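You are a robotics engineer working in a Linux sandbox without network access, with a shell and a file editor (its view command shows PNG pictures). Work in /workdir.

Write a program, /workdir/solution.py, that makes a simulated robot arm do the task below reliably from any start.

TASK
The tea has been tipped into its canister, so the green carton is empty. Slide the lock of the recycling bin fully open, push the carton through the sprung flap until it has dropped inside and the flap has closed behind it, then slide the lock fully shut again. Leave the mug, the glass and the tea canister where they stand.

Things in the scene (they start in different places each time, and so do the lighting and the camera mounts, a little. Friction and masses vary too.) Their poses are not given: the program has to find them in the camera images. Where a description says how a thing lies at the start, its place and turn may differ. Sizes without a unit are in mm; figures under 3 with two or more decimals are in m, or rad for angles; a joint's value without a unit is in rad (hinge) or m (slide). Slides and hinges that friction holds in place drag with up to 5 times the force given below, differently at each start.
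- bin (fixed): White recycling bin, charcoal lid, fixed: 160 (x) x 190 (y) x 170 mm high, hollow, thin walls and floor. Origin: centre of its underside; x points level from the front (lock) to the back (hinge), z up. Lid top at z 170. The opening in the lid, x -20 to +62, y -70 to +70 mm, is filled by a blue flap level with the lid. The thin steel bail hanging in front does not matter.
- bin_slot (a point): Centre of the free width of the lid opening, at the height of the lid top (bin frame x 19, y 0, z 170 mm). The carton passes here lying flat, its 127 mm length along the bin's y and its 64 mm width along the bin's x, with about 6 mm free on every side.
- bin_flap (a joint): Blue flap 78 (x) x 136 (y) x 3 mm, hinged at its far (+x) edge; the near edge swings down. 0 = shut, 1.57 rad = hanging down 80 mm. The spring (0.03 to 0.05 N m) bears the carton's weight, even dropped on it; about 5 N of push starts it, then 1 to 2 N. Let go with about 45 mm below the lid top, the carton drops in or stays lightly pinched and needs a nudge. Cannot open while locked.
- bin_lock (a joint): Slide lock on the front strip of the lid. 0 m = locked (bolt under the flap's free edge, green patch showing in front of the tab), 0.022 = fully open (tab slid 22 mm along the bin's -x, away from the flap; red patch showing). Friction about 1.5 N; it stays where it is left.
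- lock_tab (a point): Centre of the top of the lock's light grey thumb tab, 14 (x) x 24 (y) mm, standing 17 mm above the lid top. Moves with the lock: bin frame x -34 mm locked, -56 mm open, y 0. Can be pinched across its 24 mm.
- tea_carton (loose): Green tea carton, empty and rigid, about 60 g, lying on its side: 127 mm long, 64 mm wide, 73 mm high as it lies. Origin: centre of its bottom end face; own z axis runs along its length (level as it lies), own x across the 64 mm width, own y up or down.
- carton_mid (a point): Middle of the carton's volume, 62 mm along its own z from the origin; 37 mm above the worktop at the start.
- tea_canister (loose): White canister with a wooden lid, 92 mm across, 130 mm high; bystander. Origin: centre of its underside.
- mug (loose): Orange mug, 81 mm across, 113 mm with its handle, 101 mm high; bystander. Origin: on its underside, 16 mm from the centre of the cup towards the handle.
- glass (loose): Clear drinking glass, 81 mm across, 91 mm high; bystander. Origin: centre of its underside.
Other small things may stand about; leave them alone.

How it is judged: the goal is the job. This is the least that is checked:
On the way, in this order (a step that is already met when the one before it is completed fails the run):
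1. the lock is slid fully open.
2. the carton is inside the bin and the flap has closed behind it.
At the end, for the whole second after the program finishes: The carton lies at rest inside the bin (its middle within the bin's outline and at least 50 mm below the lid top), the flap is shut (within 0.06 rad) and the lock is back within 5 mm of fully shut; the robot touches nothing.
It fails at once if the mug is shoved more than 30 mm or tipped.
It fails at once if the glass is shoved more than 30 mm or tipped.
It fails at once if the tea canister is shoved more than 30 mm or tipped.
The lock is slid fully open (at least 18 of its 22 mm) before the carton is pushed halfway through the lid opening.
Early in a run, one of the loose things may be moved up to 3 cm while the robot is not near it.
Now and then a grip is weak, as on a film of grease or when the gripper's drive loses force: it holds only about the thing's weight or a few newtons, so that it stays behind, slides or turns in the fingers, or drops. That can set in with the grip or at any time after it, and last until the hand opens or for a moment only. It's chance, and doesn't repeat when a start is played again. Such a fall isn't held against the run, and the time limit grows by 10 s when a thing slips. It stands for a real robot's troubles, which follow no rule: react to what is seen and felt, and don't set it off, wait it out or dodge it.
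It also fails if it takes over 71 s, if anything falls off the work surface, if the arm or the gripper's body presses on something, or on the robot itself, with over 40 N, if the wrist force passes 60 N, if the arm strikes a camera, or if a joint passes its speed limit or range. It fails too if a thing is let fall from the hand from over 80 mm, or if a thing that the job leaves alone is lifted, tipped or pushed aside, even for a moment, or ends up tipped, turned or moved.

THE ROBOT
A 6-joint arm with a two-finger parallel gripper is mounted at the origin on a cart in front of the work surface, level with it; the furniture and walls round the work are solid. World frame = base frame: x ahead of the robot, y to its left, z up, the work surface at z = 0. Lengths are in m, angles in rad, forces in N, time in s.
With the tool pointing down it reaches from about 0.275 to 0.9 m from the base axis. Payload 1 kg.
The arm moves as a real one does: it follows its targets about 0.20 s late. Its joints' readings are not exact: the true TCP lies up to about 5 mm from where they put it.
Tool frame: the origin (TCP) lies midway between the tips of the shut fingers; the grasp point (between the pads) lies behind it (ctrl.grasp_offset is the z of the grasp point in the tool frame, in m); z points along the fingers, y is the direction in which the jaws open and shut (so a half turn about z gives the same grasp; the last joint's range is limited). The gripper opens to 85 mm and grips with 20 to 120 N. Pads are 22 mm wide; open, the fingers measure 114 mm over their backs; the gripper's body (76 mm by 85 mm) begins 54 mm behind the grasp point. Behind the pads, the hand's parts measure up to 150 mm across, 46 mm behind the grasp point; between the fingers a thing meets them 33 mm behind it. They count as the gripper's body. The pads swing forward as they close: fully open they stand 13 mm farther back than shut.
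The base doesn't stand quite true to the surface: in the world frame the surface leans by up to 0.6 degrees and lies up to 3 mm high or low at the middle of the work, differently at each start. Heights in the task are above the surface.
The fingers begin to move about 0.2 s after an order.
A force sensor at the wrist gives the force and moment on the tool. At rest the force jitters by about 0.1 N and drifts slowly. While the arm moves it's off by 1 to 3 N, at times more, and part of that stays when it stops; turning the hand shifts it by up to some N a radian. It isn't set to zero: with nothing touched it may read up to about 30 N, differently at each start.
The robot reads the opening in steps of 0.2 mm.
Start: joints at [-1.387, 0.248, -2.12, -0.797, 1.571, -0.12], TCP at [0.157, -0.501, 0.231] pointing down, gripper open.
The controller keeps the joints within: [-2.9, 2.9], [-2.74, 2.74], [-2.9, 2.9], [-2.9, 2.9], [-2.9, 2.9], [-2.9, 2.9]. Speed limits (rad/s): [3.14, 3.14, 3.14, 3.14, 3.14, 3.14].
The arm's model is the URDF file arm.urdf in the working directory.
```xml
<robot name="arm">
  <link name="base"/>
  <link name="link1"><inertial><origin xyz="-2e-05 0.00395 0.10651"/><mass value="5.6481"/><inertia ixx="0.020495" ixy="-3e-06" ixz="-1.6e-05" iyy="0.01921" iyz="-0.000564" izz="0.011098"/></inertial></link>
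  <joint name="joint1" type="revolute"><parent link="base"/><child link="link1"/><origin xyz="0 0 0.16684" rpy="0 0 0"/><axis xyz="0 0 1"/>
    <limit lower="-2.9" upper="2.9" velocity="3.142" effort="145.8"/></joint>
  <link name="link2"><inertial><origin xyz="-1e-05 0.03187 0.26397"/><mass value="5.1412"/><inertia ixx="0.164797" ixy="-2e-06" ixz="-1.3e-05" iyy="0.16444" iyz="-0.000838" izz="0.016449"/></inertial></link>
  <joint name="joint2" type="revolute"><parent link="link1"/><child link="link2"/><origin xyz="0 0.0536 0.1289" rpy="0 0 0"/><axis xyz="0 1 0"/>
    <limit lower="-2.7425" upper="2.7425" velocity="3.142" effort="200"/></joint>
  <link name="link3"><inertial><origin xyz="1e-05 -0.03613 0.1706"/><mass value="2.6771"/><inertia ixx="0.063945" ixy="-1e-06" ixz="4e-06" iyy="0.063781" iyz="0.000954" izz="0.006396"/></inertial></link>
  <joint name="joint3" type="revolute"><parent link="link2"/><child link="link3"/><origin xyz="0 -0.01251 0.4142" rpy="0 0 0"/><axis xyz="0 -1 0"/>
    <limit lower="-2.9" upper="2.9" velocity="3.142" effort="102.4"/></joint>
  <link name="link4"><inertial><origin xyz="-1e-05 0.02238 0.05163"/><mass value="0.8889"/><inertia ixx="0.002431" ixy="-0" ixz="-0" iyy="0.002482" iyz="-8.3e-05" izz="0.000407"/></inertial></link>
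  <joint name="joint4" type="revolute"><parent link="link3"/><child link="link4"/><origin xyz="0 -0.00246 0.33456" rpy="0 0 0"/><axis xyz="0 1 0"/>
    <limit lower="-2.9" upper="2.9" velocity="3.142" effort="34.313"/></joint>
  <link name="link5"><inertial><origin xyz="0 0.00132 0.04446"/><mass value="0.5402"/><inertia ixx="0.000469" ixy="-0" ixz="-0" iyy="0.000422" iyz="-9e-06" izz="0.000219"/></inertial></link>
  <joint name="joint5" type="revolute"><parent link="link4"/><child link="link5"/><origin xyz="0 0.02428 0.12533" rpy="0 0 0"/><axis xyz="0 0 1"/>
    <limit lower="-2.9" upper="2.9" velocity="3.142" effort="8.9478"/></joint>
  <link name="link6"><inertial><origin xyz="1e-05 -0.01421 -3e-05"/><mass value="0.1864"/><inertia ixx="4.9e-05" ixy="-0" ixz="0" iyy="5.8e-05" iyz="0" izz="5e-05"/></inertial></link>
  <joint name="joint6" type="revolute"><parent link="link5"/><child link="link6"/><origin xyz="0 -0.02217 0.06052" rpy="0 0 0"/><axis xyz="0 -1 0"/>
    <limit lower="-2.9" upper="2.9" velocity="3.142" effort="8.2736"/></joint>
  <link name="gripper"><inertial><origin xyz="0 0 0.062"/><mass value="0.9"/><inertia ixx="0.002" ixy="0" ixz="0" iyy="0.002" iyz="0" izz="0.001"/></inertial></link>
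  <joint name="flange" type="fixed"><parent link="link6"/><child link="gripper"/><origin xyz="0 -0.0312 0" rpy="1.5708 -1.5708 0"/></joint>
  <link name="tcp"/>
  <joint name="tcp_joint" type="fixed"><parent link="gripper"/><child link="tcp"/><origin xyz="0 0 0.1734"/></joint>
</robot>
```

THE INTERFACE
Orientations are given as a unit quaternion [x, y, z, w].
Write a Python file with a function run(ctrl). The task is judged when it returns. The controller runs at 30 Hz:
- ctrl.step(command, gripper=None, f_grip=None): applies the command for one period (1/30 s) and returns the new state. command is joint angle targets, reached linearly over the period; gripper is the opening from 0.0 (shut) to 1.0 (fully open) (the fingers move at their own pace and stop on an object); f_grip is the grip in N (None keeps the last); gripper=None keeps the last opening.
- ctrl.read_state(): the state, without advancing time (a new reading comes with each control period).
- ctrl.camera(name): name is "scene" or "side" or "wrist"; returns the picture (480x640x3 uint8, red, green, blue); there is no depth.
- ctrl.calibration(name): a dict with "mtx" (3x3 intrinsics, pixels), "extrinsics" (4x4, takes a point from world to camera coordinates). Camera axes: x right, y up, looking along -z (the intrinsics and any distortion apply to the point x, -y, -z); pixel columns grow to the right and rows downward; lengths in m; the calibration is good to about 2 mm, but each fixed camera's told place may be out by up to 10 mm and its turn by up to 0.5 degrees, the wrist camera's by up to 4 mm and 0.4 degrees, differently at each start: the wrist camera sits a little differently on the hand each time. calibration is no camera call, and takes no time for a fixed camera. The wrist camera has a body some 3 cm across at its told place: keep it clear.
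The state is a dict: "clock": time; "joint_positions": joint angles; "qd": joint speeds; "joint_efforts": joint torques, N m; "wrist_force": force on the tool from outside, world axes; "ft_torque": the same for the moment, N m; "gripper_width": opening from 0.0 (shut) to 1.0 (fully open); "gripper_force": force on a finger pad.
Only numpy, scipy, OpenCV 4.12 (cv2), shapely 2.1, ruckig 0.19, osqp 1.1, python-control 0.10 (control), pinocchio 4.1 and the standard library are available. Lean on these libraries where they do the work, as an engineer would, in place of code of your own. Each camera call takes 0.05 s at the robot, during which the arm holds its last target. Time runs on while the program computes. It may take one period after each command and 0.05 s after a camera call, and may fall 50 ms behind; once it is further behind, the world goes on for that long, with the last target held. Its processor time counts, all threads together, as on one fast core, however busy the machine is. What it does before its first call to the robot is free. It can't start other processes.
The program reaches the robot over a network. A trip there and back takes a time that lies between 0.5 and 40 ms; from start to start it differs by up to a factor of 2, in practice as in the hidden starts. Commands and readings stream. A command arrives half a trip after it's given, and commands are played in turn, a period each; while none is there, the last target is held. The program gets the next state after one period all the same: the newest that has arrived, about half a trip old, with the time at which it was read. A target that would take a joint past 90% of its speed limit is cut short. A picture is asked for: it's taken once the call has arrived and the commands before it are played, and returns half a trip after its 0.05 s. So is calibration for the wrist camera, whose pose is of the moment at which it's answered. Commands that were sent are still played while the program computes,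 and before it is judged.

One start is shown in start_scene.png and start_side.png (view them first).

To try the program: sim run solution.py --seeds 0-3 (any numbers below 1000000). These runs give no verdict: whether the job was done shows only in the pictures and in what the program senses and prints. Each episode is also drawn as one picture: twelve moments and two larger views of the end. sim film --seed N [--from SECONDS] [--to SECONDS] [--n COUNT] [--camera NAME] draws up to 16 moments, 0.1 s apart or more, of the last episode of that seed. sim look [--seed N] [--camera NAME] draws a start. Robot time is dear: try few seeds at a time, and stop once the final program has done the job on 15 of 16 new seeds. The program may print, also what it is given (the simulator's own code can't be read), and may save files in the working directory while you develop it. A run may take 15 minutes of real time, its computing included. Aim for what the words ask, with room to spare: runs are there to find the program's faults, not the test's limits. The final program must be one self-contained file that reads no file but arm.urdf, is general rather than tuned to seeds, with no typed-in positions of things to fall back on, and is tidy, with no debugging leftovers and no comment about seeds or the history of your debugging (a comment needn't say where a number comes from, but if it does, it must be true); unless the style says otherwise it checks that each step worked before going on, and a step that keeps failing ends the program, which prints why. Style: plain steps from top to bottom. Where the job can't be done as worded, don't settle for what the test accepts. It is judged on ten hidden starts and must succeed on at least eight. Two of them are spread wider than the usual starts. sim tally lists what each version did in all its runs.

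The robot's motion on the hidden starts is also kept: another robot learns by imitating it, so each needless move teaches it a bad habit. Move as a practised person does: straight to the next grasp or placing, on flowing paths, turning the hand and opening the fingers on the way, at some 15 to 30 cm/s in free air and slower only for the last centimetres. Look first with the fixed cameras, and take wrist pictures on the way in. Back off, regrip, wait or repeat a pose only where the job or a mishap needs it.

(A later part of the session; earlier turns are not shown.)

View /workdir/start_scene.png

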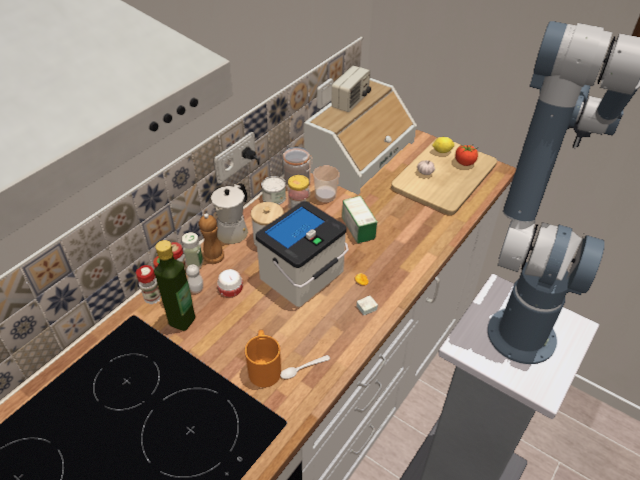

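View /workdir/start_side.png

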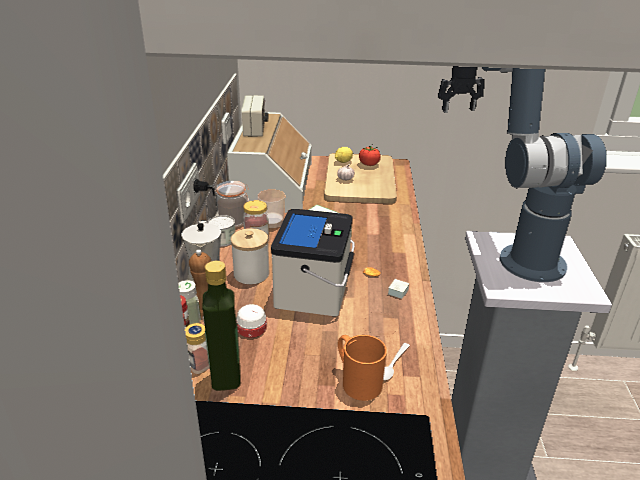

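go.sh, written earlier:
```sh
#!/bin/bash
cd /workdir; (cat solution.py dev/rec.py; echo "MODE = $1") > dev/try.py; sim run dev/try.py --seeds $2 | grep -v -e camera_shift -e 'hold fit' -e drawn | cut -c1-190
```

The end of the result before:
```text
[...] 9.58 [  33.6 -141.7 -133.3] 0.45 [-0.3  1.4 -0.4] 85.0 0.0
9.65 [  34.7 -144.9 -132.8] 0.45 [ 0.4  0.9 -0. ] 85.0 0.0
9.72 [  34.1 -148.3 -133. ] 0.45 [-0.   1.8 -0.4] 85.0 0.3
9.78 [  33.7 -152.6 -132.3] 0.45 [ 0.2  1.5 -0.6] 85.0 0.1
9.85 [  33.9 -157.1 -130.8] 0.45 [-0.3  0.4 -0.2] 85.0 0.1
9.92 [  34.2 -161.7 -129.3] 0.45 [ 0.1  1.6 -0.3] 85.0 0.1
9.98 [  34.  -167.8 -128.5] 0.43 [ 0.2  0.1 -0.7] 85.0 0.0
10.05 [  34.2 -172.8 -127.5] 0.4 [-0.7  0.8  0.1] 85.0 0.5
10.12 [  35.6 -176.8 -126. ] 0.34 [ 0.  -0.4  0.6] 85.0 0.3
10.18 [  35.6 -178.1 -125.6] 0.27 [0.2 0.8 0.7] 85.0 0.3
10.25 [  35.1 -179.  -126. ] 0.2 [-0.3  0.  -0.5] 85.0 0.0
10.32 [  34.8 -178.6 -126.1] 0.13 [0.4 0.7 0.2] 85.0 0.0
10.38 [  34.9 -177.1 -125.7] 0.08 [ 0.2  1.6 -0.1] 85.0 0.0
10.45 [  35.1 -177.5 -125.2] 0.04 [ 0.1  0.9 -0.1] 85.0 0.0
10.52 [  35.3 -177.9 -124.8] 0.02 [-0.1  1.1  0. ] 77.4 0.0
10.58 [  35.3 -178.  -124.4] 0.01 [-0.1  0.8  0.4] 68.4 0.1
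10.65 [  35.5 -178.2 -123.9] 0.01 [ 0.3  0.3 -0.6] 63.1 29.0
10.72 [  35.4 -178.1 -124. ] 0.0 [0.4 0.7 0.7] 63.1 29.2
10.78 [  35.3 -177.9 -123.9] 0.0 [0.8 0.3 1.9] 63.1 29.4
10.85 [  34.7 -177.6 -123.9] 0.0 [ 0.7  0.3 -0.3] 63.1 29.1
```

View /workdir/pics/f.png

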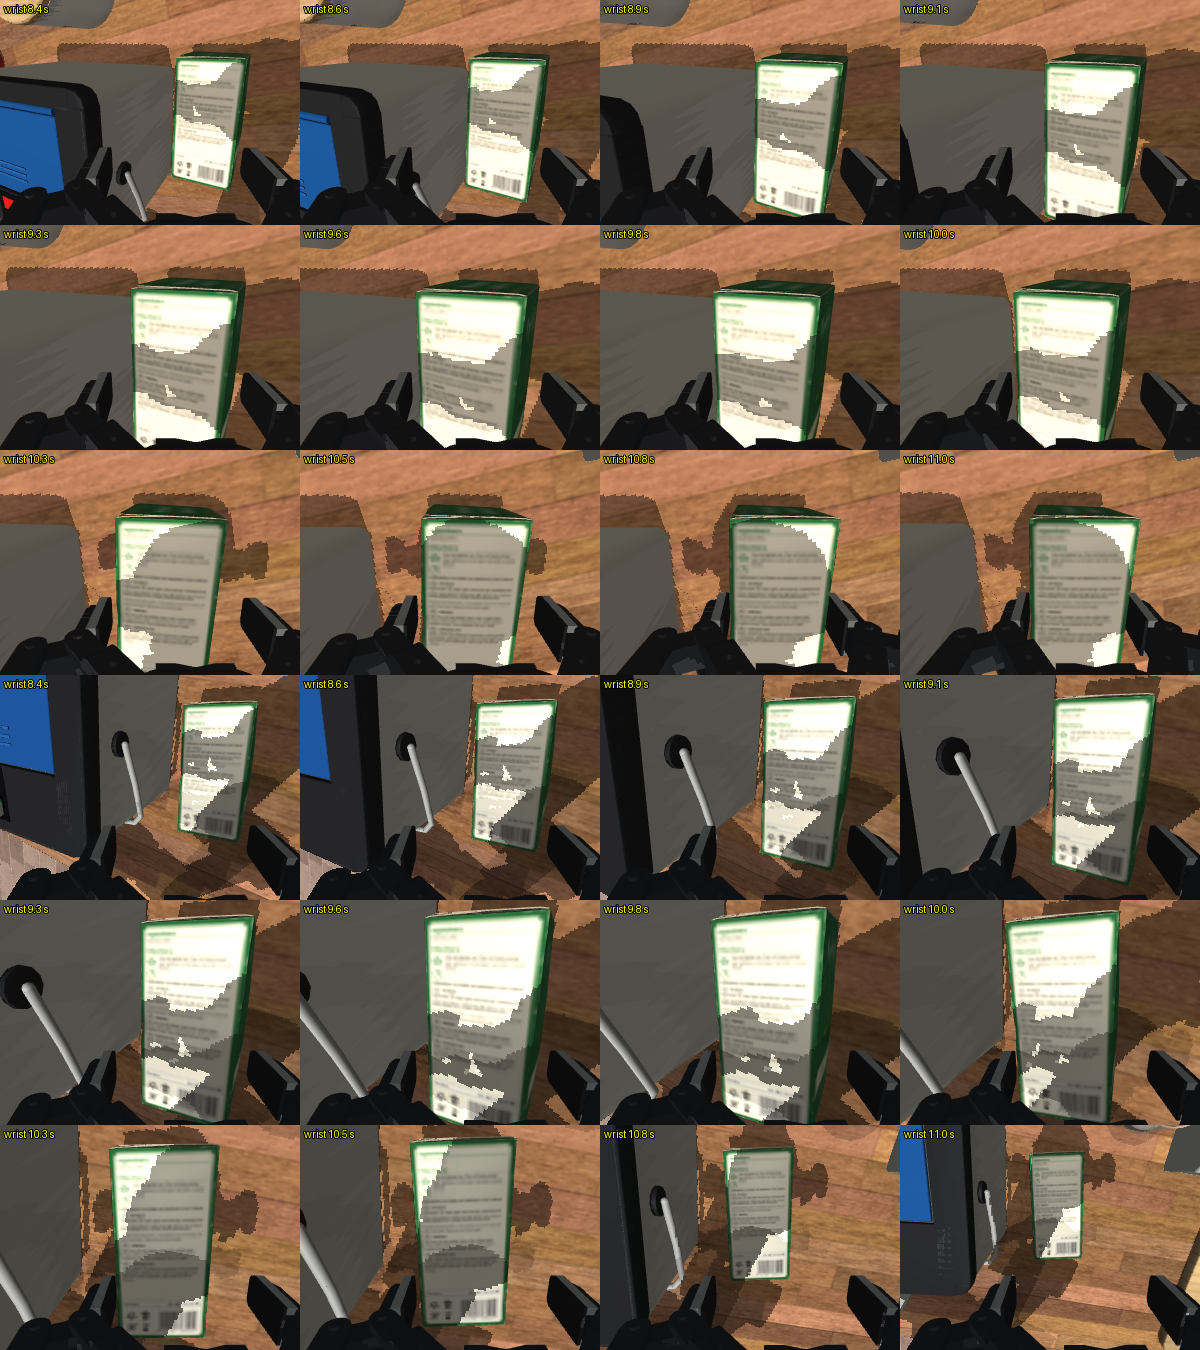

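```bash
cd /workdir && cat -n solution.py | sed -n 1,430p
```

```bash
cd /workdir && cat -n solution.py | sed -n 430,900p; cat dev/go.sh
```

```text
     1	"""Unlock the recycling bin, post the empty tea carton through its flap, and lock the bin again.
     2	
     3	The scene camera gives rough poses, and the wrist camera refines them on the way in.
     4	A pose is (x, y, z, yaw). The hand points down; its yaw is that of the tool's x axis,
     5	on which side the wrist camera sits. Lengths are in m, angles in rad, forces in N.
     6	"""
     7	import itertools
     8	from typing import NamedTuple
     9	
    10	import cv2
    11	import numpy as np
    12	import pinocchio as pin
    13	import ruckig
    14	from scipy.ndimage import map_coordinates
    15	from scipy.optimize import least_squares
    16	from shapely.geometry import MultiPoint, Point
    17	
    18	cv2.setNumThreads(1)
    19	
    20	# The bin. Its pose is that of the centre of the lid top.
    21	BIN_SIZE = np.array([0.160, 0.190, 0.170])
    22	FLAP_NEAR, FLAP_FAR, FLAP_HALF = -0.0187, 0.0587, 0.0676    # edges of the blue face
    23	HINGE_BACK = 0.065
    24	SLOT_X = 0.019
    25	TAB_SHUT, TAB_OPEN, TAB_HALF, TAB_HEIGHT = -0.034, -0.056, 0.007, 0.017
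    26	
    27	# The carton's length, width and height: as it lies at the start, and in the other ways it can land.
    28	CARTON_SIZES = np.array([[0.127, 0.064, 0.073], [0.127, 0.073, 0.064], [0.073, 0.064, 0.127]])
    29	PRINT_INSET = np.array([0.005, 0.005, 0.002])    # its green outline is this much smaller
    30	WORK_AREA = ((0.28, 0.72), (-0.42, 0.40))        # the part of the worktop that is searched
    31	MIN_SCORE, CLEAR_SCORE = 0.25, 0.8               # of a match: mostly hidden, and in full view
    32	
    33	# The hand.
    34	OPENING, GRIP_FORCE = 0.085, 25
    35	PAD_HALF, PAD_SWING = 0.011, 0.013
    36	PAD_GAP, PAD_CORNER = 0.0429, 0.0085    # tool y of an open pad's face; tool x of its rounded corner in outline
    37	KNUCKLE_HALF, CAMERA_RADIUS = 0.075, 0.02
    38	
    39	# Motion.
    40	PERIOD, PICTURE_TIME = 1 / 30, 0.05
    41	FAST, NEAR, GENTLE = 0.28, 0.14, 0.07
    42	TILT_RATE = 1.2
    43	LEAN_ANGLE = 0.45       # of the hand, to reach a carton close beside the bin
    44	TIP_ANGLE = 0.9         # of a carton on end, to make it fall on its side
    45	GRIP_DEPTH = 0.022      # how far the pads reach down the carton's sides
    46	TAB_JAWS = 0.028        # opening of the fingers astride the tab
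    47	LEVEL, HEIGHT, ALL = [0, 1, 3], [2], [0, 1, 2, 3]
    48	TRIES = 5
    49	
    50	
    51	class Failure(Exception):
    52	    """A step that cannot be completed."""
    53	
    54	
    55	class Dropped(Exception):
    56	    """The carton has left the fingers."""
    57	
    58	
    59	class Carton(NamedTuple):
    60	    pose: np.ndarray    # of the centre of its top face
    61	    size: np.ndarray
    62	
    63	    def resting_as(self, size):
    64	        """The carton in the same spot on another of its faces."""
    65	        return Carton(self.pose + [0, 0, size[2] - self.size[2], 0], size)
    66	
    67	
    68	# ---------------------------------------------------------------- geometry
    69	
    70	def turn(yaw):
    71	    c, s = np.cos(yaw), np.sin(yaw)
    72	    return np.array([[c, -s, 0], [s, c, 0], [0, 0, 1]])
    73	
    74	
    75	def place(pose, points):
    76	    """Points given in the frame of a pose, in the world."""
    77	    return np.asarray(points) @ turn(pose[3]).T + pose[:3]
    78	
    79	
    80	def relative(pose, points):
    81	    """World points in the frame of a pose."""
    82	    return (np.asarray(points) - pose[:3]) @ turn(pose[3])
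    83	
    84	
    85	def lattice(*axes):
    86	    return np.array(list(itertools.product(*axes)), float)
    87	
    88	
    89	def level_grid(xs, ys, z):
    90	    return np.stack(np.broadcast_arrays(xs[:, None], ys[None, :], z), axis=-1)
    91	
    92	
    93	def box(size):
    94	    """Corners of a box that hangs below the centre of its top face; the odd ones are on top."""
    95	    return lattice((-0.5, 0.5), (-0.5, 0.5), (-1, 0)) * size
    96	
    97	
    98	def footprint(bin_pose):
    99	    return MultiPoint(place(bin_pose, box(BIN_SIZE))[:, :2]).convex_hull
   100	
   101	
   102	def around(pose, radius):
   103	    """The ranges of x and y round a pose, as far as they lie in the work area."""
   104	    return [np.clip([centre - radius, centre + radius], *limits) for centre, limits in zip(pose, WORK_AREA)]
   105	
   106	
   107	def tilted(roll, pitch):
   108	    return pin.rpy.rpyToMatrix(float(roll), float(pitch), 0.0)
   109	
   110	
   111	def nearest_half_turn(yaw, to):
   112	    return to + (yaw - to + np.pi / 2) % np.pi - np.pi / 2
   113	
   114	
   115	def tip_setback(opening):
   116	    """How far the fingertips stand behind the TCP at an opening."""
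   117	    return PAD_SWING * (opening / OPENING) ** 2.8
   118	
   119	
   120	def finger_solids(hand, opening):
   121	    """Corners of boxes that enclose the pads and the links behind them."""
   122	    tip = np.array([0, 0, tip_setback(opening)])
   123	    pad = lattice((-PAD_HALF, PAD_HALF), (opening / 2 - 0.001, opening / 2 + 0.015), (0, 0.045))
   124	    links = lattice((-0.013, 0.013), (-KNUCKLE_HALF, KNUCKLE_HALF), (0.052, 0.08))
   125	    return [place(hand, corners + tip) for corners in (pad, pad * [1, -1, 1], links)]
   126	
   127	
   128	def held_corners(size, hold):
   129	    """Corners of the carton in the hand's frame. hold: its top's centre along x and z, and its pitch."""
   130	    return box(size) @ tilted(0, hold[2]).T + [hold[0], 0, hold[1]]
   131	
   132	
   133	# ---------------------------------------------------------------- vision
   134	
   135	class View:
   136	    """A picture with the camera's intrinsics and its world-to-camera transform."""
   137	
   138	    def __init__(self, image, mtx, extrinsics):
   139	        self.image = image
   140	        self.matrix = mtx @ np.diag([1, -1, -1]) @ extrinsics[:3]
   141	        self.centre = np.linalg.inv(extrinsics)[:3, 3]
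   142	        self.hand = None      # a wrist view has the hand's pose at the moment it was taken
   143	        self.solids = []      # corners of known things that block the view
   144	
   145	    def project(self, points):
   146	        h = points @ self.matrix[:, :3].T + self.matrix[:, 3]
   147	        return h[..., :2] / np.maximum(h[..., 2:], 1e-3)
   148	
   149	    def on_plane(self, pixels, z):
   150	        """Where the rays through the pixels meet the level plane at height z."""
   151	        rays = np.c_[pixels, np.ones(len(pixels))] @ np.linalg.inv(self.matrix[:, :3]).T
   152	        return self.centre + rays * (z - self.centre[2]) / rays[:, 2:]
   153	
   154	    def colours(self, points):
   155	        """Red, green and blue at world points; black outside the picture."""
   156	        pixels = self.project(points).astype(np.float32).reshape(-1, points.shape[-2], 2)
   157	        rgb = cv2.remap(self.image, pixels, None, cv2.INTER_LINEAR).astype(np.float32)
   158	        return np.moveaxis(rgb.reshape(points.shape), -1, 0)
   159	
   160	    def in_sight(self, points, *solids):
   161	        """Which world points are in the picture and covered by none of the known or given solids."""
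   162	        clear = np.ones(self.image.shape[:2], np.uint8)
   163	        for corners in (*self.solids, *solids):
   164	            pixels = np.clip(self.project(corners), -1e4, 1e4).round().astype(np.int32)
   165	            cv2.fillConvexPoly(clear, cv2.convexHull(pixels), 0)
   166	        pixels = self.project(points)
   167	        return map_coordinates(clear, [pixels[..., 1], pixels[..., 0]], order=0) > 0
   168	
   169	    def greenness(self):
   170	        r, g, b = cv2.split(self.image.astype(np.float32))
   171	        return (g - np.maximum(r, b)) / (g + np.maximum(r, b) + 20)
   172	
   173	
   174	def sample(channel, pixels):
   175	    return map_coordinates(channel, [pixels[..., 1], pixels[..., 0]], order=1, mode="nearest")
   176	
   177	
   178	def is_blue(r, g, b):
   179	    return (b > 1.35 * r) & (b > 1.15 * g) & (b > r + 25)
   180	
   181	
   182	def is_green(r, g, b):
   183	    """The carton's green, or the dark olive that it turns into under glare; not bottle green."""
   184	    green = (g > 1.04 * r + 2) & (g > 1.1 * b + 2)
   185	    olive = (g > 0.96 * r) & (g > 1.2 * b + 2) & (g < 140)
   186	    return (green | olive) & (b > 0.33 * g)
   187	
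   188	
   189	def is_pale(r, g, b):
   190	    return (g > 0.88 * r) & (b > 0.72 * r) & (b < 1.2 * r) & (g > 45)
   191	
   192	
   193	def is_wood(r, g, b):
   194	    """Which samples of a patch of worktop have about the tint of its wood, whatever the light."""
   195	    tint = np.log(np.stack([g + 1, b + 1], axis=-1) / np.stack([r + 1, g + 1], axis=-1))
   196	    warm = (tint[..., 0] < -0.12) & (tint[..., 1] < -0.1)
   197	    return np.all(np.abs(tint - np.median(tint[warm], axis=0)) < [0.13, 0.2], axis=-1) if warm.any() else warm
   198	
   199	
   200	def fit_outline(view, channel, min_drop, corners_at, guess, stiffness, reaches, edges=None):
   201	    """Adjust parameters until a convex solid's outline lies where the channel drops outwards.
   202	
   203	    corners_at maps the parameters to world corners. stiffness (pixels per unit) ties each parameter
   204	    to its guess. reaches are the search widths in pixels, one for each round.
   205	    Returns the parameters and the share of the outline in sight that was found.
   206	    """
   207	    params = np.array(guess, float)
   208	    along = np.linspace(0.08, 0.92, 20)[:, None]
   209	    for reach in reaches:
   210	        corners = view.project(corners_at(params))
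   211	        hull = cv2.convexHull(corners.astype(np.float32), returnPoints=False)[:, 0]
   212	        first, second = np.array(edges or list(zip(hull, np.roll(hull, -1)))).T
   213	
   214	        def outline(p):
   215	            c = corners_at(p)
   216	            return (c[first, None] * (1 - along) + c[second, None] * along).reshape(-1, 3)
   217	
   218	        points = view.project(outline(params))
   219	        normals = np.repeat((corners[second] - corners[first])[:, ::-1] * [1, -1], len(along), axis=0)
   220	        normals /= np.linalg.norm(normals, axis=1, keepdims=True) + 1e-9
   221	        normals *= np.sign(np.sum(normals * (points - corners.mean(0)), axis=1, keepdims=True))
   222	
   223	        # Along each normal, find the centre of the steepest drop.
   224	        offsets = np.arange(-reach - 2, reach + 2.1, 0.5)
   225	        profile = sample(channel, points[:, None] + normals[:, None] * offsets[:, None])
   226	        drop = profile[:, :-4] - profile[:, 4:]
   227	        window = drop[:, 2:-2].argmax(1)[:, None] + np.arange(5)
   228	        peak = np.take_along_axis(drop, window, axis=1)
   229	        weight = np.maximum(peak - 0.5 * peak[:, 2:3], 1e-9)
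   230	        found = points + normals * np.average(offsets[window + 2], axis=1, weights=weight)[:, None]
   231	        in_sight = view.in_sight(outline(params))
   232	        used = in_sight & (peak[:, 2] > min_drop)
   233	        if used.sum() < 20:
   234	            return params, 0.0
   235	
   236	        def misfit(p):
   237	            return np.r_[np.sum((view.project(outline(p)) - found) * normals, 1)[used], (p - guess) * stiffness]
   238	
   239	        result = least_squares(misfit, params, loss="soft_l1", f_scale=reach / 4, x_scale=0.01, ftol=1e-3, max_nfev=15)
   240	        params = result.x
   241	    return params, np.sum(np.abs(result.fun[:used.sum()]) < 0.7 * reaches[-1]) / in_sight.sum()
   242	
   243	
   244	def measure_camera_shift(view):
   245	    """How far the wrist camera sits from its told place, and the contrast found, from the open pads' outline.
   246	
   247	    The view is in the tool frame. The pads are darker than what lies behind them.
   248	    """
   249	    edges = (((0.006, PAD_GAP, 0), (-0.006, PAD_GAP, 0), (0, -1, 0)),
   250	             ((-PAD_HALF, PAD_GAP, -0.005), (-PAD_HALF, PAD_GAP, -0.022), (-1, 0, 0)),
   251	             ((PAD_CORNER, PAD_GAP + 0.001, 0), (PAD_CORNER, PAD_GAP + 0.006, 0), (1, 0, 0)))
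   252	    points, normals = [], []
   253	    for side, edge in itertools.product((-1, 1), edges):
   254	        start, end, outward = np.array(edge) * [1, side, 1]
   255	        line = np.linspace(start, end, 8) - [0, 0, PAD_SWING]
   256	        first, last, beside = view.project(np.array([line[0], line[-1], line[0] + 0.001 * outward]))
   257	        normal = (last - first)[::-1] * [1, -1] / np.linalg.norm(last - first)
   258	        points.extend(line)
   259	        normals.extend([normal * np.sign(normal @ (beside - first))] * len(line))
   260	    light = np.log(cv2.GaussianBlur(view.image[..., 0].astype(np.float32), (0, 0), 0.8) + 20)
   261	    shift = np.zeros(3)
   262	    for step, count, spread in ((0.0008, 8, 1.6), (0.0002, 4, 1.0)):
   263	        trials = shift + step * lattice(*[range(-count, count + 1)] * 3)
   264	        pixels, out = view.project(np.array(points) - trials[:, None]), spread * np.array(normals)
   265	        contrast = np.tanh(1.5 * (sample(light, pixels + out) - sample(light, pixels - out))).mean(1)
   266	        shift = trials[contrast.argmax()]
   267	    return shift, contrast.max()
   268	
   269	
   270	def spot_bin(view, lid_z):
   271	    """Rough pose of the bin, or None: a blue patch of the flap's size with the lock's green patch in front."""
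   272	    blue = is_blue(*cv2.split(view.image.astype(np.float32))).astype(np.uint8)
   273	    blue = cv2.morphologyEx(blue, cv2.MORPH_CLOSE, np.ones((5, 5), np.uint8))
   274	    contours = cv2.findContours(blue, cv2.RETR_EXTERNAL, cv2.CHAIN_APPROX_SIMPLE)[0]
   275	    patch = lattice(TAB_OPEN + np.linspace(-0.007, 0.007, 9), np.linspace(-0.009, 0.009, 9), [0])
   276	    for contour in sorted(contours, key=cv2.contourArea, reverse=True)[:5]:
   277	        centre, sides, angle = cv2.minAreaRect(view.on_plane(contour[:, 0], lid_z)[:, :2].astype(np.float32))
   278	        if abs(min(sides) - (HINGE_BACK - FLAP_NEAR)) < 0.018 and abs(max(sides) - 2 * FLAP_HALF) < 0.022:
   279	            across = np.radians(angle) + (np.pi / 2 if sides[0] > sides[1] else 0)
   280	            poses = [np.r_[place(np.r_[centre, lid_z, yaw], [-(FLAP_NEAR + HINGE_BACK) / 2, 0, 0]), yaw]
   281	                     for yaw in (nearest_half_turn(across, 0), nearest_half_turn(across, np.pi))]
   282	            return max(poses, key=lambda pose: is_green(*view.colours(place(pose, patch))).mean())
   283	    return None
   284	
   285	
   286	def measure_bin(view, lid_z):
   287	    """Pose of the bin from the flap's three free edges in a wrist view, or None."""
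   288	    guess = spot_bin(view, lid_z)
   289	    if guess is None:
   290	        return None
   291	    flap = lattice((FLAP_NEAR, FLAP_FAR), (-FLAP_HALF, FLAP_HALF), [0])
   292	    blueness = view.image[..., 2].astype(np.float32) - view.image[..., 0]
   293	    pose, share = fit_outline(view, blueness, 15, lambda p: place(p, flap), guess, np.array([0, 0, 50, 0]), (10, 3),
   294	                              edges=[(0, 1), (0, 2), (1, 3)])
   295	    ends_in_sight = view.in_sight(place(pose, np.linspace(flap[:2], flap[2:], 10))).mean(0).min() > 0.4
   296	    return pose if share > 0.85 and ends_in_sight and abs(pose[2] - lid_z) < 0.015 else None
   297	
   298	
   299	def measure_tab(view, bin_pose):
   300	    """The tab's x in the bin's frame: where a block of its size covers the lightest pixels."""
   301	    block = lattice(np.linspace(-TAB_HALF, TAB_HALF, 15), (-0.005, 0, 0.005), (0.002, TAB_HEIGHT))
   302	    xs = np.arange(TAB_OPEN - 0.004, TAB_SHUT + 0.004, 0.0005)
   303	    lightness = np.log(view.colours(place(bin_pose, block + xs[:, None, None] * [1, 0, 0])).min(0) + 10)
   304	    return xs[lightness.mean(1).argmax()]
   305	
   306	
   307	def flap_is_shut(view, bin_pose):
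   308	    """Whether the part of the lid's opening that is in sight is blue right up to its front edge."""
   309	    points = place(bin_pose, level_grid(np.linspace(FLAP_NEAR + 0.003, FLAP_FAR - 0.005, 20),
   310	                                        np.linspace(-0.06, 0.06, 24), 0.0))
   311	    blue = is_blue(*view.colours(points))[view.in_sight(points)]
   312	    return blue.size > 100 and blue.mean() > 0.97
   313	
   314	
   315	def spot_carton(view, area, size, top_z, *solids):
   316	    """The best match of the carton's silhouette within an area: a score (about 1 if in full view), and the carton."""
   317	    cell, half = 0.005, 27
   318	    xs, ys = (np.arange(low - half * cell, high + (half + 1) * cell, cell) for low, high in area)
   319	    grid = level_grid(xs, ys, top_z)
   320	    r, g, b = view.colours(grid)
   321	    known = view.in_sight(grid, *solids).astype(np.float32)
   322	    green = is_green(r, g, b) * known
   323	    pale = is_pale(r, g, b) * (known - green)
   324	    inside, outside = 1.2 * green + 0.6 * pale - (known - green - pale), green + 0.3 * pale
   325	    contrast = cv2.morphologyEx(np.log(r + 30), cv2.MORPH_GRADIENT, np.ones((3, 3), np.uint8))
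   326	    edge = np.minimum(contrast / 0.4, 1) * known
   327	    centre = np.r_[np.mean(area, axis=1), top_z]
   328	    matches = []
   329	    for yaw in np.arange(0, np.pi, np.pi / 18):
   330	        corners = view.on_plane(view.project(place(np.r_[centre, yaw], box(size - PRINT_INSET))), top_z)
   331	        cells = ((corners - centre)[:, 1::-1] / cell + half).round().astype(np.int32)
   332	        blank = np.zeros((2 * half + 1,) * 2, np.float32)
   333	        whole = cv2.fillConvexPoly(blank.copy(), cv2.convexHull(cells), 1)
   334	        rim = cv2.polylines(blank, [cv2.convexHull(cells[1::2].copy())], True, 1)
   335	        ring = cv2.dilate(whole, np.ones((7, 7), np.uint8)) - whole
   336	        within, beside, greens = (cv2.matchTemplate(image, shape, cv2.TM_CCORR) / whole.sum()
   337	                                  for image, shape in ((inside, whole), (outside, ring), (green, whole)))
   338	        outlined = cv2.matchTemplate(edge, rim, cv2.TM_CCORR) / rim.sum()
   339	        score = (within - beside + 0.6 * outlined) * np.minimum(greens / 0.03, 1)
   340	        i, j = np.unravel_index(score.argmax(), score.shape)
   341	        matches.append((score[i, j], Carton(np.array([xs[i + half], ys[j + half], top_z, yaw]), size)))
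   342	    return best_of(matches)
   343	
   344	
   345	def best_of(matches):
   346	    return max(matches, key=lambda match: match[0])
   347	
   348	
   349	def spot_carton_on_worktop(view, area, size, bin_pose):
   350	    """Like spot_carton, for a wide area of the worktop that the bin may partly hide."""
   351	    top_z = bin_pose[2] - BIN_SIZE[2] + size[2]
   352	    bin_solid = place(bin_pose, box(BIN_SIZE + [0.006, 0.006, 0]))
   353	    rough = spot_carton(view, area, size, top_z, bin_solid)[1]
   354	    return spot_carton(view, around(rough.pose, 0.04), size, top_z, bin_solid)
   355	
   356	
   357	def measure_carton(view, rough, radius, z_stiffness=1000):
   358	    """Fit the carton's outline near a rough pose in a wrist view. Returns the share found, and the carton."""
   359	    score, guess = spot_carton(view, around(rough.pose, radius), rough.size, rough.pose[2])
   360	    if score < 0.4:
   361	        return 0.0, rough
   362	    pose, share = fit_outline(view, view.greenness(), 0.06, lambda p: place(p, box(rough.size - PRINT_INSET)),
   363	                              guess.pose, np.array([0, 0, z_stiffness, 0]), (16, 6, 3))
   364	    plausible = np.all(np.abs(pose - guess.pose)[:3] < [0.025, 0.025, 0.014])
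   365	    return (share, Carton(pose, rough.size)) if plausible else (0.0, rough)
   366	
   367	
   368	def measure_hold(view, size, expected):
   369	    """How the carton sits in the fingers (see held_corners), or None if it is far from what is expected."""
   370	    hold, share = fit_outline(view, view.greenness(), 0.06,
   371	                              lambda p: place(view.hand, held_corners(size - PRINT_INSET, p)),
   372	                              expected, np.array([20, 20, 2]), (30, 10, 5))
   373	    return hold if share > 0.55 else None
   374	
   375	
   376	# ---------------------------------------------------------------- the robot
   377	
   378	class Arm:
   379	    """Moves the hand along a sum of smooth strokes, so that one stroke flows into the next."""
   380	
   381	    def __init__(self, ctrl):
   382	        self.ctrl = ctrl
   383	        self.model = pin.buildModelFromUrdf("arm.urdf")
   384	        self.data = self.model.createData()
   385	        self.tcp = self.model.getFrameId("tcp")
   386	        self.state = ctrl.read_state()
   387	        self.joints = self.state["joint_positions"].copy()
   388	        self.pose = self.pose_at(self.joints)    # where the hand is
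   389	        self.target = self.pose.copy()           # what is commanded now
   390	        self.goal = self.pose.copy()             # where the strokes under way end
   391	        self.strokes = []
   392	        self.tilt = np.zeros(2)                  # roll and pitch away from pointing down
   393	        self.tilt_goal = (0, 0)
   394	        self.jaws = OPENING
   395	        self.held_width = None
   396	        self.idle_force = self.state["wrist_force"].copy()
   397	        told = ctrl.calibration("wrist")
   398	        self.mtx, self.mount = told["mtx"], told["extrinsics"] @ self.tool_at(self.joints)
   399	
   400	    def tool_at(self, joints):
   401	        pin.framesForwardKinematics(self.model, self.data, joints)
   402	        return self.data.oMf[self.tcp].homogeneous
   403	
   404	    def pose_at(self, joints):
   405	        tool = self.tool_at(joints)
   406	        return np.r_[tool[:3, 3], nearest_half_turn(np.arctan2(tool[1, 0], tool[0, 0]), joints[0] - joints[5])]
   407	
   408	    def joints_for(self, pose):
   409	        joints, rotation = self.joints, turn(pose[3]) @ tilted(*self.tilt) @ np.diag([1, -1, -1])
   410	        for _ in range(3):
   411	            tool = self.tool_at(joints)
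   412	            error = np.r_[pose[:3] - tool[:3, 3], pin.log3(rotation @ tool[:3, :3].T)]
   413	            jacobian = pin.computeFrameJacobian(self.model, self.data, joints, self.tcp, pin.LOCAL_WORLD_ALIGNED)
   414	            joints = joints + np.linalg.solve(jacobian, error)
   415	        return joints
   416	
   417	    @property
   418	    def opening(self):
   419	        return self.state["gripper_width"] * OPENING
   420	
   421	    def tare(self):
   422	        self.idle_force = self.state["wrist_force"].copy()
   423	
   424	    def go(self, goal, speed=FAST):
   425	        """Start a stroke from the last goal to a new one, on top of the strokes under way."""
   426	        change = goal - self.goal
   427	        length = max(np.linalg.norm(change[:3]), abs(change[3]) * 0.165, 1e-6)
   428	        request, profile = ruckig.InputParameter(1), ruckig.Trajectory(1)
   429	        request.current_position, request.target_position = [0.0], [length]
   430	        request.max_velocity, request.max_acceleration, request.max_jerk = [speed], [0.9], [6.0]
```

```text
   430	        request.max_velocity, request.max_acceleration, request.max_jerk = [speed], [0.9], [6.0]
   431	        ruckig.Ruckig(1).calculate(request, profile)
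   432	        self.strokes.append((change / length, length, profile, 0.0))
   433	        self.goal = self.goal + change
   434	
   435	    def go_level(self, goal, speed=FAST):
   436	        self.go(np.r_[goal[:2], self.goal[2], goal[3]], speed)
   437	
   438	    def go_height(self, z, speed=FAST):
   439	        self.go(np.r_[self.goal[:2], z, self.goal[3]], speed)
   440	
   441	    def step(self):
   442	        self.strokes = [(direction, length, profile, time + PERIOD)
   443	                        for direction, length, profile, time in self.strokes if time + PERIOD < profile.duration]
   444	        self.target = self.goal - sum(direction * (length - profile.at_time(time)[0][0])
   445	                                      for direction, length, profile, time in self.strokes)
   446	        self.tilt += np.clip(self.tilt_goal - self.tilt, -TILT_RATE * PERIOD, TILT_RATE * PERIOD)
   447	        self.joints = self.joints_for(self.target)
   448	        self.state = self.ctrl.step(self.joints, gripper=self.jaws / OPENING, f_grip=GRIP_FORCE)
   449	        self.pose = self.pose_at(self.state["joint_positions"])
   450	        if self.held_width and self.opening < self.held_width - 0.008:
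   451	            self.held_width, self.goal, self.strokes = None, self.target.copy(), []
   452	            raise Dropped
   453	
   454	    def until(self, done, limit=np.inf, patience=0.9):
   455	        """Move on until done() holds or the strokes are long over. At the force limit, halt and return False."""
   456	        while not done() and patience > 0:
   457	            self.step()
   458	            patience -= 0 if self.strokes else PERIOD
   459	            if np.linalg.norm(self.state["wrist_force"] - self.idle_force) > limit:
   460	                self.goal, self.strokes = self.pose.copy(), []
   461	                return False
   462	        return True
   463	
   464	    def left(self, pose, axes=ALL):
   465	        """Distance from a pose to the goal; a turn counts by how far it moves the carton's ends."""
   466	        return np.linalg.norm(((self.goal - pose) * [1, 1, 1, 0.07])[axes])
   467	
   468	    def flow(self, within=0.0, axes=ALL, limit=np.inf):
   469	        """Move on until the command, which leads the hand, is near the goal."""
   470	        return self.until(lambda: self.left(self.target, axes) <= within, limit)
   471	
   472	    def arrive(self, within, axes=ALL, limit=np.inf, patience=0.9):
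   473	        """Move on until the hand itself is near the goal."""
   474	        return self.until(lambda: self.left(self.pose, axes) <= within, limit, patience)
   475	
   476	    def look(self):
   477	        """A wrist view, placed by the joint readings from just before and after the picture."""
   478	        before = self.ctrl.read_state()
   479	        image = self.ctrl.camera("wrist")
   480	        after = self.ctrl.read_state()
   481	        share = 1 - PICTURE_TIME / max(after["clock"] - before["clock"], PICTURE_TIME)
   482	        joints = before["joint_positions"] * (1 - share) + after["joint_positions"] * share
   483	        view = View(image, self.mtx, self.mount @ np.linalg.inv(self.tool_at(joints)))
   484	        view.hand = self.pose_at(joints)
   485	        view.solids = finger_solids(view.hand, before["gripper_width"] * OPENING)
   486	        return view
   487	
   488	    def survey(self):
   489	        told = self.ctrl.calibration("scene")
   490	        return View(self.ctrl.camera("scene"), told["mtx"], told["extrinsics"])
   491	
   492	
   493	def hand_yaws(arm, along, position, limit=2.65):
   494	    """The yaws along a line that keep the last joint within a limit at a position, the least turn first."""
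   495	    bearing = np.arctan2(position[1], position[0])
   496	    yaws = nearest_half_turn(along, bearing) + np.pi * np.array([-1, 0, 1])
   497	    return sorted(yaws[np.abs(yaws - bearing) < limit], key=lambda yaw: abs(yaw - arm.goal[3]))
   498	
   499	
   500	def at_bin(arm, bin_pose, x, z):
   501	    """The hand's pose on the bin's centre line, with the jaws opening along that line."""
   502	    return np.r_[place(bin_pose, [x, 0, z]), hand_yaws(arm, bin_pose[3] + np.pi / 2, bin_pose)[0]]
   503	
   504	
   505	def jaws_for(carton):
   506	    return min(carton.size[1] + 0.013, OPENING)
   507	
   508	
   509	def knuckle_corners(hand, opening):
   510	    reach = KNUCKLE_HALF - (OPENING - opening) / 2
   511	    return place(hand, lattice((-0.015, 0.015), (-reach, reach), [0]))
   512	
   513	
   514	def knuckle_room(bin_outline, hand, opening):
   515	    """Gap between the upright hand's knuckles and the bin; negative if they would meet."""
   516	    knuckles = MultiPoint(knuckle_corners(hand, opening)[:, :2]).convex_hull
   517	    return bin_outline.distance(knuckles) - bin_outline.intersection(knuckles).area / 0.03
   518	
   519	
   520	def plan_grasp(arm, view, carton, bin_pose):
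   521	    """The grasp across the carton that best keeps the hand and its camera clear of the bin and other things.
   522	
   523	    Returns the hand's pose, and whether the hand can come straight down to it.
   524	    """
   525	    pose, size = carton
   526	    yaws = hand_yaws(arm, pose[3], pose)
   527	    depth = GRIP_DEPTH + tip_setback(size[1])
   528	    if pose[2] > bin_pose[2]:
   529	        return np.r_[place(pose, [0, 0, -depth]), yaws[0]], True
   530	    cell = 0.003
   531	    axis = np.arange(-0.12, 0.1201, cell)
   532	    worktop = place(pose, level_grid(axis, axis, -size[2]))
   533	    taken = ~is_wood(*view.colours(worktop)) & view.in_sight(worktop, place(pose, box(size + 0.008) + [0, 0, 0.004]))
   534	    taken = cv2.morphologyEx(taken.astype(np.uint8), cv2.MORPH_OPEN, np.ones((3, 3), np.uint8))
   535	    room = cell * cv2.distanceTransform(1 - taken, cv2.DIST_L2, 5)
   536	    bin_outline = footprint(bin_pose)
   537	    camera = np.linalg.inv(arm.mount)[:3, 3] * [1, -1, -1]
   538	    options = []
   539	    for along, across, yaw in lattice(np.linspace(-0.2, 0.2, 7) * size[0], (-0.003, 0, 0.003), yaws):
   540	        grasp = np.r_[place(pose, [along, across, -depth]), yaw]
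   541	        knuckles, lens = relative(pose, knuckle_corners(grasp, jaws_for(carton))), place(grasp, camera)
   542	        to_things = sample(room, (knuckles[:, 1::-1] - axis[0]) / cell).min()
   543	        to_bin = knuckle_room(bin_outline, grasp, jaws_for(carton))
   544	        to_camera = max(bin_outline.distance(Point(lens[:2])), lens[2] - bin_pose[2] - TAB_HEIGHT) - CAMERA_RADIUS
   545	        lack = 2 * max(0.012 - to_bin, 0) + 5 * max(0.005 - to_camera, 0) + max(0.012 - to_things, 0)
   546	        effort = 0.1 * abs(along) + 0.4 * abs(across) + 0.01 * abs(yaw - arm.goal[3])
   547	        options.append((-lack - effort, grasp, to_bin > 0.002))
   548	    return best_of(options)[1:]
   549	
   550	
   551	# ---------------------------------------------------------------- the steps
   552	
   553	def calibrate_wrist_camera(arm):
   554	    shift, contrast = measure_camera_shift(View(arm.ctrl.camera("wrist"), arm.mtx, arm.mount))
   555	    if contrast < 0.4:
   556	        raise Failure("the wrist camera does not show the fingertips")
   557	    arm.mount[:3, 3] -= arm.mount[:3, :3] @ shift
   558	
   559	
   560	def find_bin_and_carton(arm):
   561	    """From the scene camera: the bin's rough pose, the score of the carton's match, and the rough carton.
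   562	
   563	    A carton that cannot be seen is taken to lie in the blind spot behind the bin.
   564	    """
   565	    view = arm.survey()
   566	    bin_pose = spot_bin(view, BIN_SIZE[2])
   567	    if bin_pose is None:
   568	        raise Failure("the scene camera does not show the bin's flap")
   569	    score, carton = spot_carton_on_worktop(view, WORK_AREA, CARTON_SIZES[0], bin_pose)
   570	    if score < MIN_SCORE:
   571	        behind = view.on_plane(view.project(bin_pose[None, :3]), carton.size[2] / 2)[0]
   572	        score, carton = MIN_SCORE, Carton(np.r_[behind[:2], carton.pose[2], arm.goal[3]], carton.size)
   573	    return bin_pose, score, carton
   574	
   575	
   576	def approach_bin(arm, rough, look_beside):
   577	    """Travel to the lock and measure the bin on the way down.
   578	
   579	    Returns its pose and, if asked for, a view of the worktop beside it taken in passing.
   580	    """
   581	    arm.jaws = TAB_JAWS
   582	    arm.go(at_bin(arm, rough, TAB_SHUT, 0.125))
   583	    arm.arrive(0.14, LEVEL)
   584	    beside = arm.look() if look_beside else None
   585	    arm.flow(0.02)
   586	    arm.go_height(rough[2] + 0.05, NEAR)
   587	    arm.arrive(0.02, LEVEL)
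   588	    for height in (0.16, 0.20, None):
   589	        bin_pose = measure_bin(arm.look(), rough[2])
   590	        if bin_pose is not None:
   591	            return bin_pose, beside
   592	        if height:
   593	            arm.go(at_bin(arm, rough, 0, height))
   594	            arm.arrive(0.005)
   595	    raise Failure("the wrist camera does not show the bin's flap")
   596	
   597	
   598	def slide_lock(arm, bin_pose, tab, end):
   599	    """Lower the fingers astride the tab, push it to an end stop with a pad, and check it while lifting off."""
   600	    direction = np.sign(end - tab)
   601	    slack = TAB_JAWS / 2 - TAB_HALF
   602	    low = 0.006
   603	    arm.jaws = TAB_JAWS
   604	    for attempt in range(TRIES):
   605	        arm.go_level(at_bin(arm, bin_pose, tab, low))
   606	        arm.flow(0.010, LEVEL)
   607	        arm.until(lambda: abs(arm.opening - TAB_JAWS) < 0.012)
   608	        arm.tare()
   609	        arm.go_height(bin_pose[2] + low, 0.10)
   610	        if arm.flow(0.004, limit=12):
   611	            arm.go(at_bin(arm, bin_pose, end + direction * (slack + 0.0025 + 0.001 * attempt), low), 0.05)
   612	            arm.arrive(0.001, limit=15 + 3 * attempt, patience=0.2)
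   613	            arm.go_level(at_bin(arm, bin_pose, relative(bin_pose, arm.pose[:3])[0] - direction * slack, low))
   614	        arm.go_height(bin_pose[2] + 0.075)
   615	        arm.arrive(0.043, HEIGHT)
   616	        tab = measure_tab(arm.look(), bin_pose)
   617	        if direction * (end - tab) < 0.0025:
   618	            return
   619	    raise Failure(f"the lock stays {1000 * abs(tab - end):.0f} mm from the end of its travel")
   620	
   621	
   622	def reach_straight(arm, grasp):
   623	    """Bring the open fingers down round the carton. Returns whether they got there."""
   624	    arm.flow(0.015, LEVEL)
   625	    arm.tare()
   626	    arm.go_height(grasp[2] + 0.02, 0.22)
   627	    if not arm.flow(0.02, limit=15):
   628	        return False
   629	    arm.go_height(grasp[2], GENTLE)
   630	    return arm.arrive(0.006, limit=15)
   631	
   632	
   633	def reach_leaning(arm, grasp, carton, bin_pose):
   634	    """Lean away from the bin, dip a fingertip between it and the carton, and draw the carton clear.
   635	
   636	    The hand ends upright with the open fingers round the carton. Returns whether it got there.
   637	    """
   638	    side = np.sign(relative(grasp, bin_pose[:3])[1])
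   639	    lean = (side * LEAN_ANGLE, 0)
   640	    top_edge = relative(grasp, carton.pose[:3]) * [0, 1, 1] + [0, side * carton.size[1] / 2, 0]
   641	    edge_to_tcp = tilted(*lean) @ [0, side * (0.003 - OPENING / 2), -0.01 - PAD_SWING]
   642	    entry = np.r_[place(grasp, top_edge + edge_to_tcp), grasp[3]]
   643	    clear = grasp.copy()
   644	    while knuckle_room(footprint(bin_pose), clear, OPENING) < 0.005:
   645	        clear[:3] = place(clear, [0, -side * 0.002, 0])
   646	    arm.jaws, arm.tilt_goal = OPENING, lean
   647	    arm.go_level(entry)
   648	    arm.flow(0.003, LEVEL)
   649	    arm.tare()
   650	    arm.go_height(entry[2], 0.09)
   651	    if not arm.flow(0.002, limit=12):
   652	        return False
   653	    arm.go(clear, GENTLE)
   654	    if not arm.flow(0.008, limit=15):
   655	        return False
   656	    arm.tilt_goal = (0, 0)
   657	    return arm.until(lambda: np.allclose(arm.tilt, 0), limit=15)
   658	
   659	
   660	def pick_up(arm, bin_pose, rough, sizes):
   661	    """Travel over the carton, measure which of the sizes it shows and where, and grip it. Returns it, or None."""
   662	    arm.jaws = jaws_for(rough)
   663	    hover = max(bin_pose[2] + 0.075, rough.pose[2] + 0.13)
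   664	    arm.go(np.r_[rough.pose[:2], hover, hand_yaws(arm, rough.pose[3], rough.pose, 2.3)[0]])
   665	    arm.flow(0.025)
   666	    arm.go_height(hover - 0.04, GENTLE)
   667	    carton = None
   668	    for within in (0.03, 0.012, 0.002):
   669	        arm.arrive(within, LEVEL)
   670	        view = arm.look()
   671	        share, seen = best_of([measure_carton(view, (carton or rough).resting_as(size), 0.08) for size in sizes])
   672	        if share > 0.6:
   673	            carton, arm.jaws = seen, jaws_for(seen)
   674	            grasp, straight = plan_grasp(arm, view, carton, bin_pose)
   675	            arm.go_level(grasp)
   676	            if arm.left(view.hand, LEVEL) < 0.075:    # seen from nearly overhead
   677	                break
   678	    if carton is None:
   679	        return None
   680	    if not (reach_straight(arm, grasp) if straight else reach_leaning(arm, grasp, carton, bin_pose)):
   681	        return None
   682	    arm.jaws = 0
   683	    width = carton.size[1]
   684	    arm.until(lambda: arm.opening < width - 0.005 or (arm.opening < width + 0.002 and arm.state["gripper_force"] > 1))
   685	    if abs(arm.opening - width) > 0.004:
   686	        let_go(arm, carton)
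   687	        return None
   688	    arm.held_width = width
   689	    return carton
   690	
   691	
   692	def let_go(arm, carton):
   693	    held = arm.opening
   694	    arm.held_width, arm.jaws = None, jaws_for(carton)
   695	    arm.until(lambda: arm.opening > held + 0.004)
   696	
   697	
   698	def lift(arm, bin_pose, carton):
   699	    """Raise the gripped carton until it clears the bin's tab. Returns how it should sit in the fingers."""
   700	    hold = np.r_[relative(arm.goal, carton.pose[:3])[[0, 2]], 0]
   701	    arm.go_height(bin_pose[2] + TAB_HEIGHT + 0.02 + carton.size[2] - hold[1])
   702	    arm.flow(0.05 if carton.pose[2] < bin_pose[2] else 0.01)
   703	    return hold
   704	
   705	
   706	def post(arm, bin_pose, carton):
   707	    """Carry the carton to the slot, push it in until the fingertips are just above the lid, and let go.
   708	
   709	    Returns whether it went in that far. One that has turned in the fingers is set down on the flap instead.
   710	    """
   711	    size = carton.size
   712	    hold = lift(arm, bin_pose, carton)
   713	    slot = at_bin(arm, bin_pose, SLOT_X - 0.001, 0)    # the push makes the arm give towards the hinge
   714	
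   715	    def go_over_slot():
   716	        arm.go_level(np.r_[place(slot, [-held_corners(size, hold)[:, 0].mean(), 0, 0]), slot[3]])
   717	
   718	    go_over_slot()
   719	    arm.arrive(0.06)
   720	    measured = measure_hold(arm.look(), size, hold)
   721	    level = measured is not None and abs(measured[2]) < 0.12
   722	    if level:
   723	        hold = measured
   724	        go_over_slot()
   725	    arm.flow(0.008)
   726	    arm.tare()
   727	    arm.go_height(bin_pose[2] + (0.004 - tip_setback(size[1]) if level else 0.01 + size[2] - hold[1]), GENTLE)
   728	    pushed = arm.arrive(0.005, limit=24 if level else 10) and level
   729	    measured = measure_hold(arm.look(), size, hold)
   730	    let_go(arm, carton)
   731	    return pushed and measured is not None and measured[1] < GRIP_DEPTH + tip_setback(size[1]) + 0.006
   732	
   733	
   734	def lay_down(arm, bin_pose, carton):
   735	    """Tip a carton that stands on end onto the flap. Posted on end, it would keep the flap from closing."""
   736	    hold = lift(arm, bin_pose, carton)
   737	    slot = at_bin(arm, bin_pose, SLOT_X, 0)
   738	    side = -np.sign(np.sin(slot[3]) * slot[1]) or 1.0    # the hand leans towards the middle of the worktop
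   739	    corners = held_corners(carton.size, hold) @ tilted(0, side * TIP_ANGLE).T
   740	    foot = corners[corners[:, 2].argmin()]
   741	    above = np.r_[place(slot, [-side * carton.size[2] / 2 - foot[0], 0, 0.004 - foot[2]]), slot[3]]
   742	    arm.go_level(above)
   743	    arm.flow(0.03)
   744	    arm.tilt_goal = (0, side * TIP_ANGLE)
   745	    arm.until(lambda: np.allclose(arm.tilt, arm.tilt_goal), patience=1.5)
   746	    arm.tare()
   747	    arm.go(above, GENTLE)
   748	    arm.arrive(0.003, limit=12)
   749	    let_go(arm, carton)
   750	
   751	
   752	def see_it_in(arm, bin_pose):
   753	    """Lift clear of the slot, and nudge the carton on until the flap is seen shut behind it."""
   754	    for depth in (0.025, 0.035, 0.042, None):
   755	        arm.go_height(bin_pose[2] + 0.055)
   756	        arm.arrive(0.033, HEIGHT)
   757	        arm.jaws = TAB_JAWS
   758	        for within in (0.016, 0.001):
   759	            arm.arrive(within, HEIGHT)
   760	            if flap_is_shut(arm.look(), bin_pose):
   761	                return True
   762	        if depth:
   763	            arm.jaws = 0
   764	            arm.until(lambda: arm.opening < 0.05)
   765	            arm.tare()
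   766	            arm.go(at_bin(arm, bin_pose, SLOT_X, -depth), 0.10)
   767	            arm.arrive(0.012, limit=12)
   768	    return False
   769	
   770	
   771	def in_slot(bin_pose, carton):
   772	    """Whether the carton is lined up with the opening, as it must be to have sunk into it."""
   773	    x, y, z = relative(bin_pose, carton.pose[:3])
   774	    askew = nearest_half_turn(carton.pose[3] - bin_pose[3] - np.pi / 2, 0)
   775	    return abs(x - SLOT_X) < 0.018 and abs(y) < 0.012 and abs(askew) < 0.2 and z > -0.02
   776	
   777	
   778	def find_again(arm, bin_pose):
   779	    """After a mishap, rise and seek the carton nearby, on whichever face it rests. None if it is not seen."""
   780	    arm.go_height(bin_pose[2] + 0.20)
   781	    arm.arrive(0.09, HEIGHT)
   782	    arm.jaws, arm.tilt_goal = OPENING, (0, 0)
   783	    arm.until(lambda: not arm.strokes and np.abs(arm.state["qd"]).max() < 0.1, patience=1.5)
   784	    view = arm.look()
   785	    below_hand = np.r_[view.hand[:2], bin_pose[2] - BIN_SIZE[2], 0]
   786	    matches = [measure_carton(view, Carton(below_hand + [0, 0, size[2], 0], size), 0.15) for size in CARTON_SIZES]
   787	    matches = [(share if footprint(bin_pose).distance(Point(carton.pose[:2])) > 0.025 else 0.0, carton)
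   788	               for share, carton in matches]
   789	    if np.linalg.norm(view.hand[:2] - bin_pose[:2]) < 0.2:
   790	        slot = np.r_[place(bin_pose, [SLOT_X, 0, 0]), 0]
   791	        for size in CARTON_SIZES[:2]:
   792	            matches.append(measure_carton(view, Carton(slot + [0, 0, size[2], 0], size), 0.11))
   793	            for top in (0.045, 0.02):
   794	                share, sunk = measure_carton(view, Carton(slot + [0, 0, top, 0], size), 0.02, z_stiffness=50)
   795	                matches.append((share - 0.05 if in_slot(bin_pose, sunk) else 0.0, sunk))
   796	    share, carton = best_of(matches)
   797	    if share > 0.65:
   798	        return carton
   799	    area, view = around(view.hand, 0.3), arm.survey()
   800	    score, carton = best_of([spot_carton_on_worktop(view, area, size, bin_pose) for size in CARTON_SIZES])
   801	    return carton if score > MIN_SCORE else None
   802	
   803	
   804	def bin_the_carton(arm, bin_pose, carton):
   805	    """Pick the carton up and post it; after a slip or a miss, find it again and start over."""
   806	    for attempt in range(TRIES):
   807	        try:
   808	            carton = pick_up(arm, bin_pose, carton, CARTON_SIZES if attempt else CARTON_SIZES[:1])
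   809	            if carton is not None and carton.size[2] > carton.size[0]:
   810	                lay_down(arm, bin_pose, carton)
   811	            elif carton is not None and post(arm, bin_pose, carton):
   812	                if see_it_in(arm, bin_pose):
   813	                    return
   814	        except Dropped:
   815	            if arm.pose[2] < min(carton.pose[2] + 0.09, bin_pose[2]):    # it stayed about where it lay
   816	                continue
   817	        over_slot = np.all(np.abs(relative(bin_pose, arm.pose[:3])[:2] - [SLOT_X, 0]) < [0.01, 0.035])
   818	        carton = find_again(arm, bin_pose)
   819	        too_low_to_grip = carton is not None and in_slot(bin_pose, carton) and carton.pose[2] < bin_pose[2] + 0.033
   820	        if too_low_to_grip or (carton is None and over_slot):
   821	            if see_it_in(arm, bin_pose):
   822	                return
   823	            raise Failure("the carton is stuck in the flap")
   824	        if carton is None:
   825	            raise Failure("the carton is nowhere to be seen")
   826	    raise Failure(f"the carton is not in the bin after {TRIES} tries")
   827	
   828	
   829	def run(ctrl):
   830	    arm = Arm(ctrl)
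   831	    try:
   832	        calibrate_wrist_camera(arm)
   833	        rough_bin, score, carton = find_bin_and_carton(arm)
   834	        bin_pose, beside = approach_bin(arm, rough_bin, look_beside=score < CLEAR_SCORE)
   835	        carton.pose[:3] += bin_pose[:3] - rough_bin[:3]    # the scene camera's error is alike for both
   836	        slide_lock(arm, bin_pose, TAB_SHUT, TAB_OPEN)
   837	        if beside is not None:
   838	            in_passing = spot_carton_on_worktop(beside, around(bin_pose, 0.25), carton.size, bin_pose)
   839	            _, carton = best_of([(score, carton), in_passing])
   840	        bin_the_carton(arm, bin_pose, carton)
   841	        slide_lock(arm, bin_pose, TAB_OPEN, TAB_SHUT)
   842	        print("Done: the carton is in the bin, and the bin is locked.")
   843	    except Failure as reason:
   844	        print(f"Stopped: {reason}.")
   845	    arm.arrive(0.003)
#!/bin/bash
cd /workdir; (cat solution.py dev/rec.py; echo "MODE = $1") > dev/try.py; sim run dev/try.py --seeds $2 | grep -v -e camera_shift -e 'hold fit' -e drawn | cut -c1-190
```

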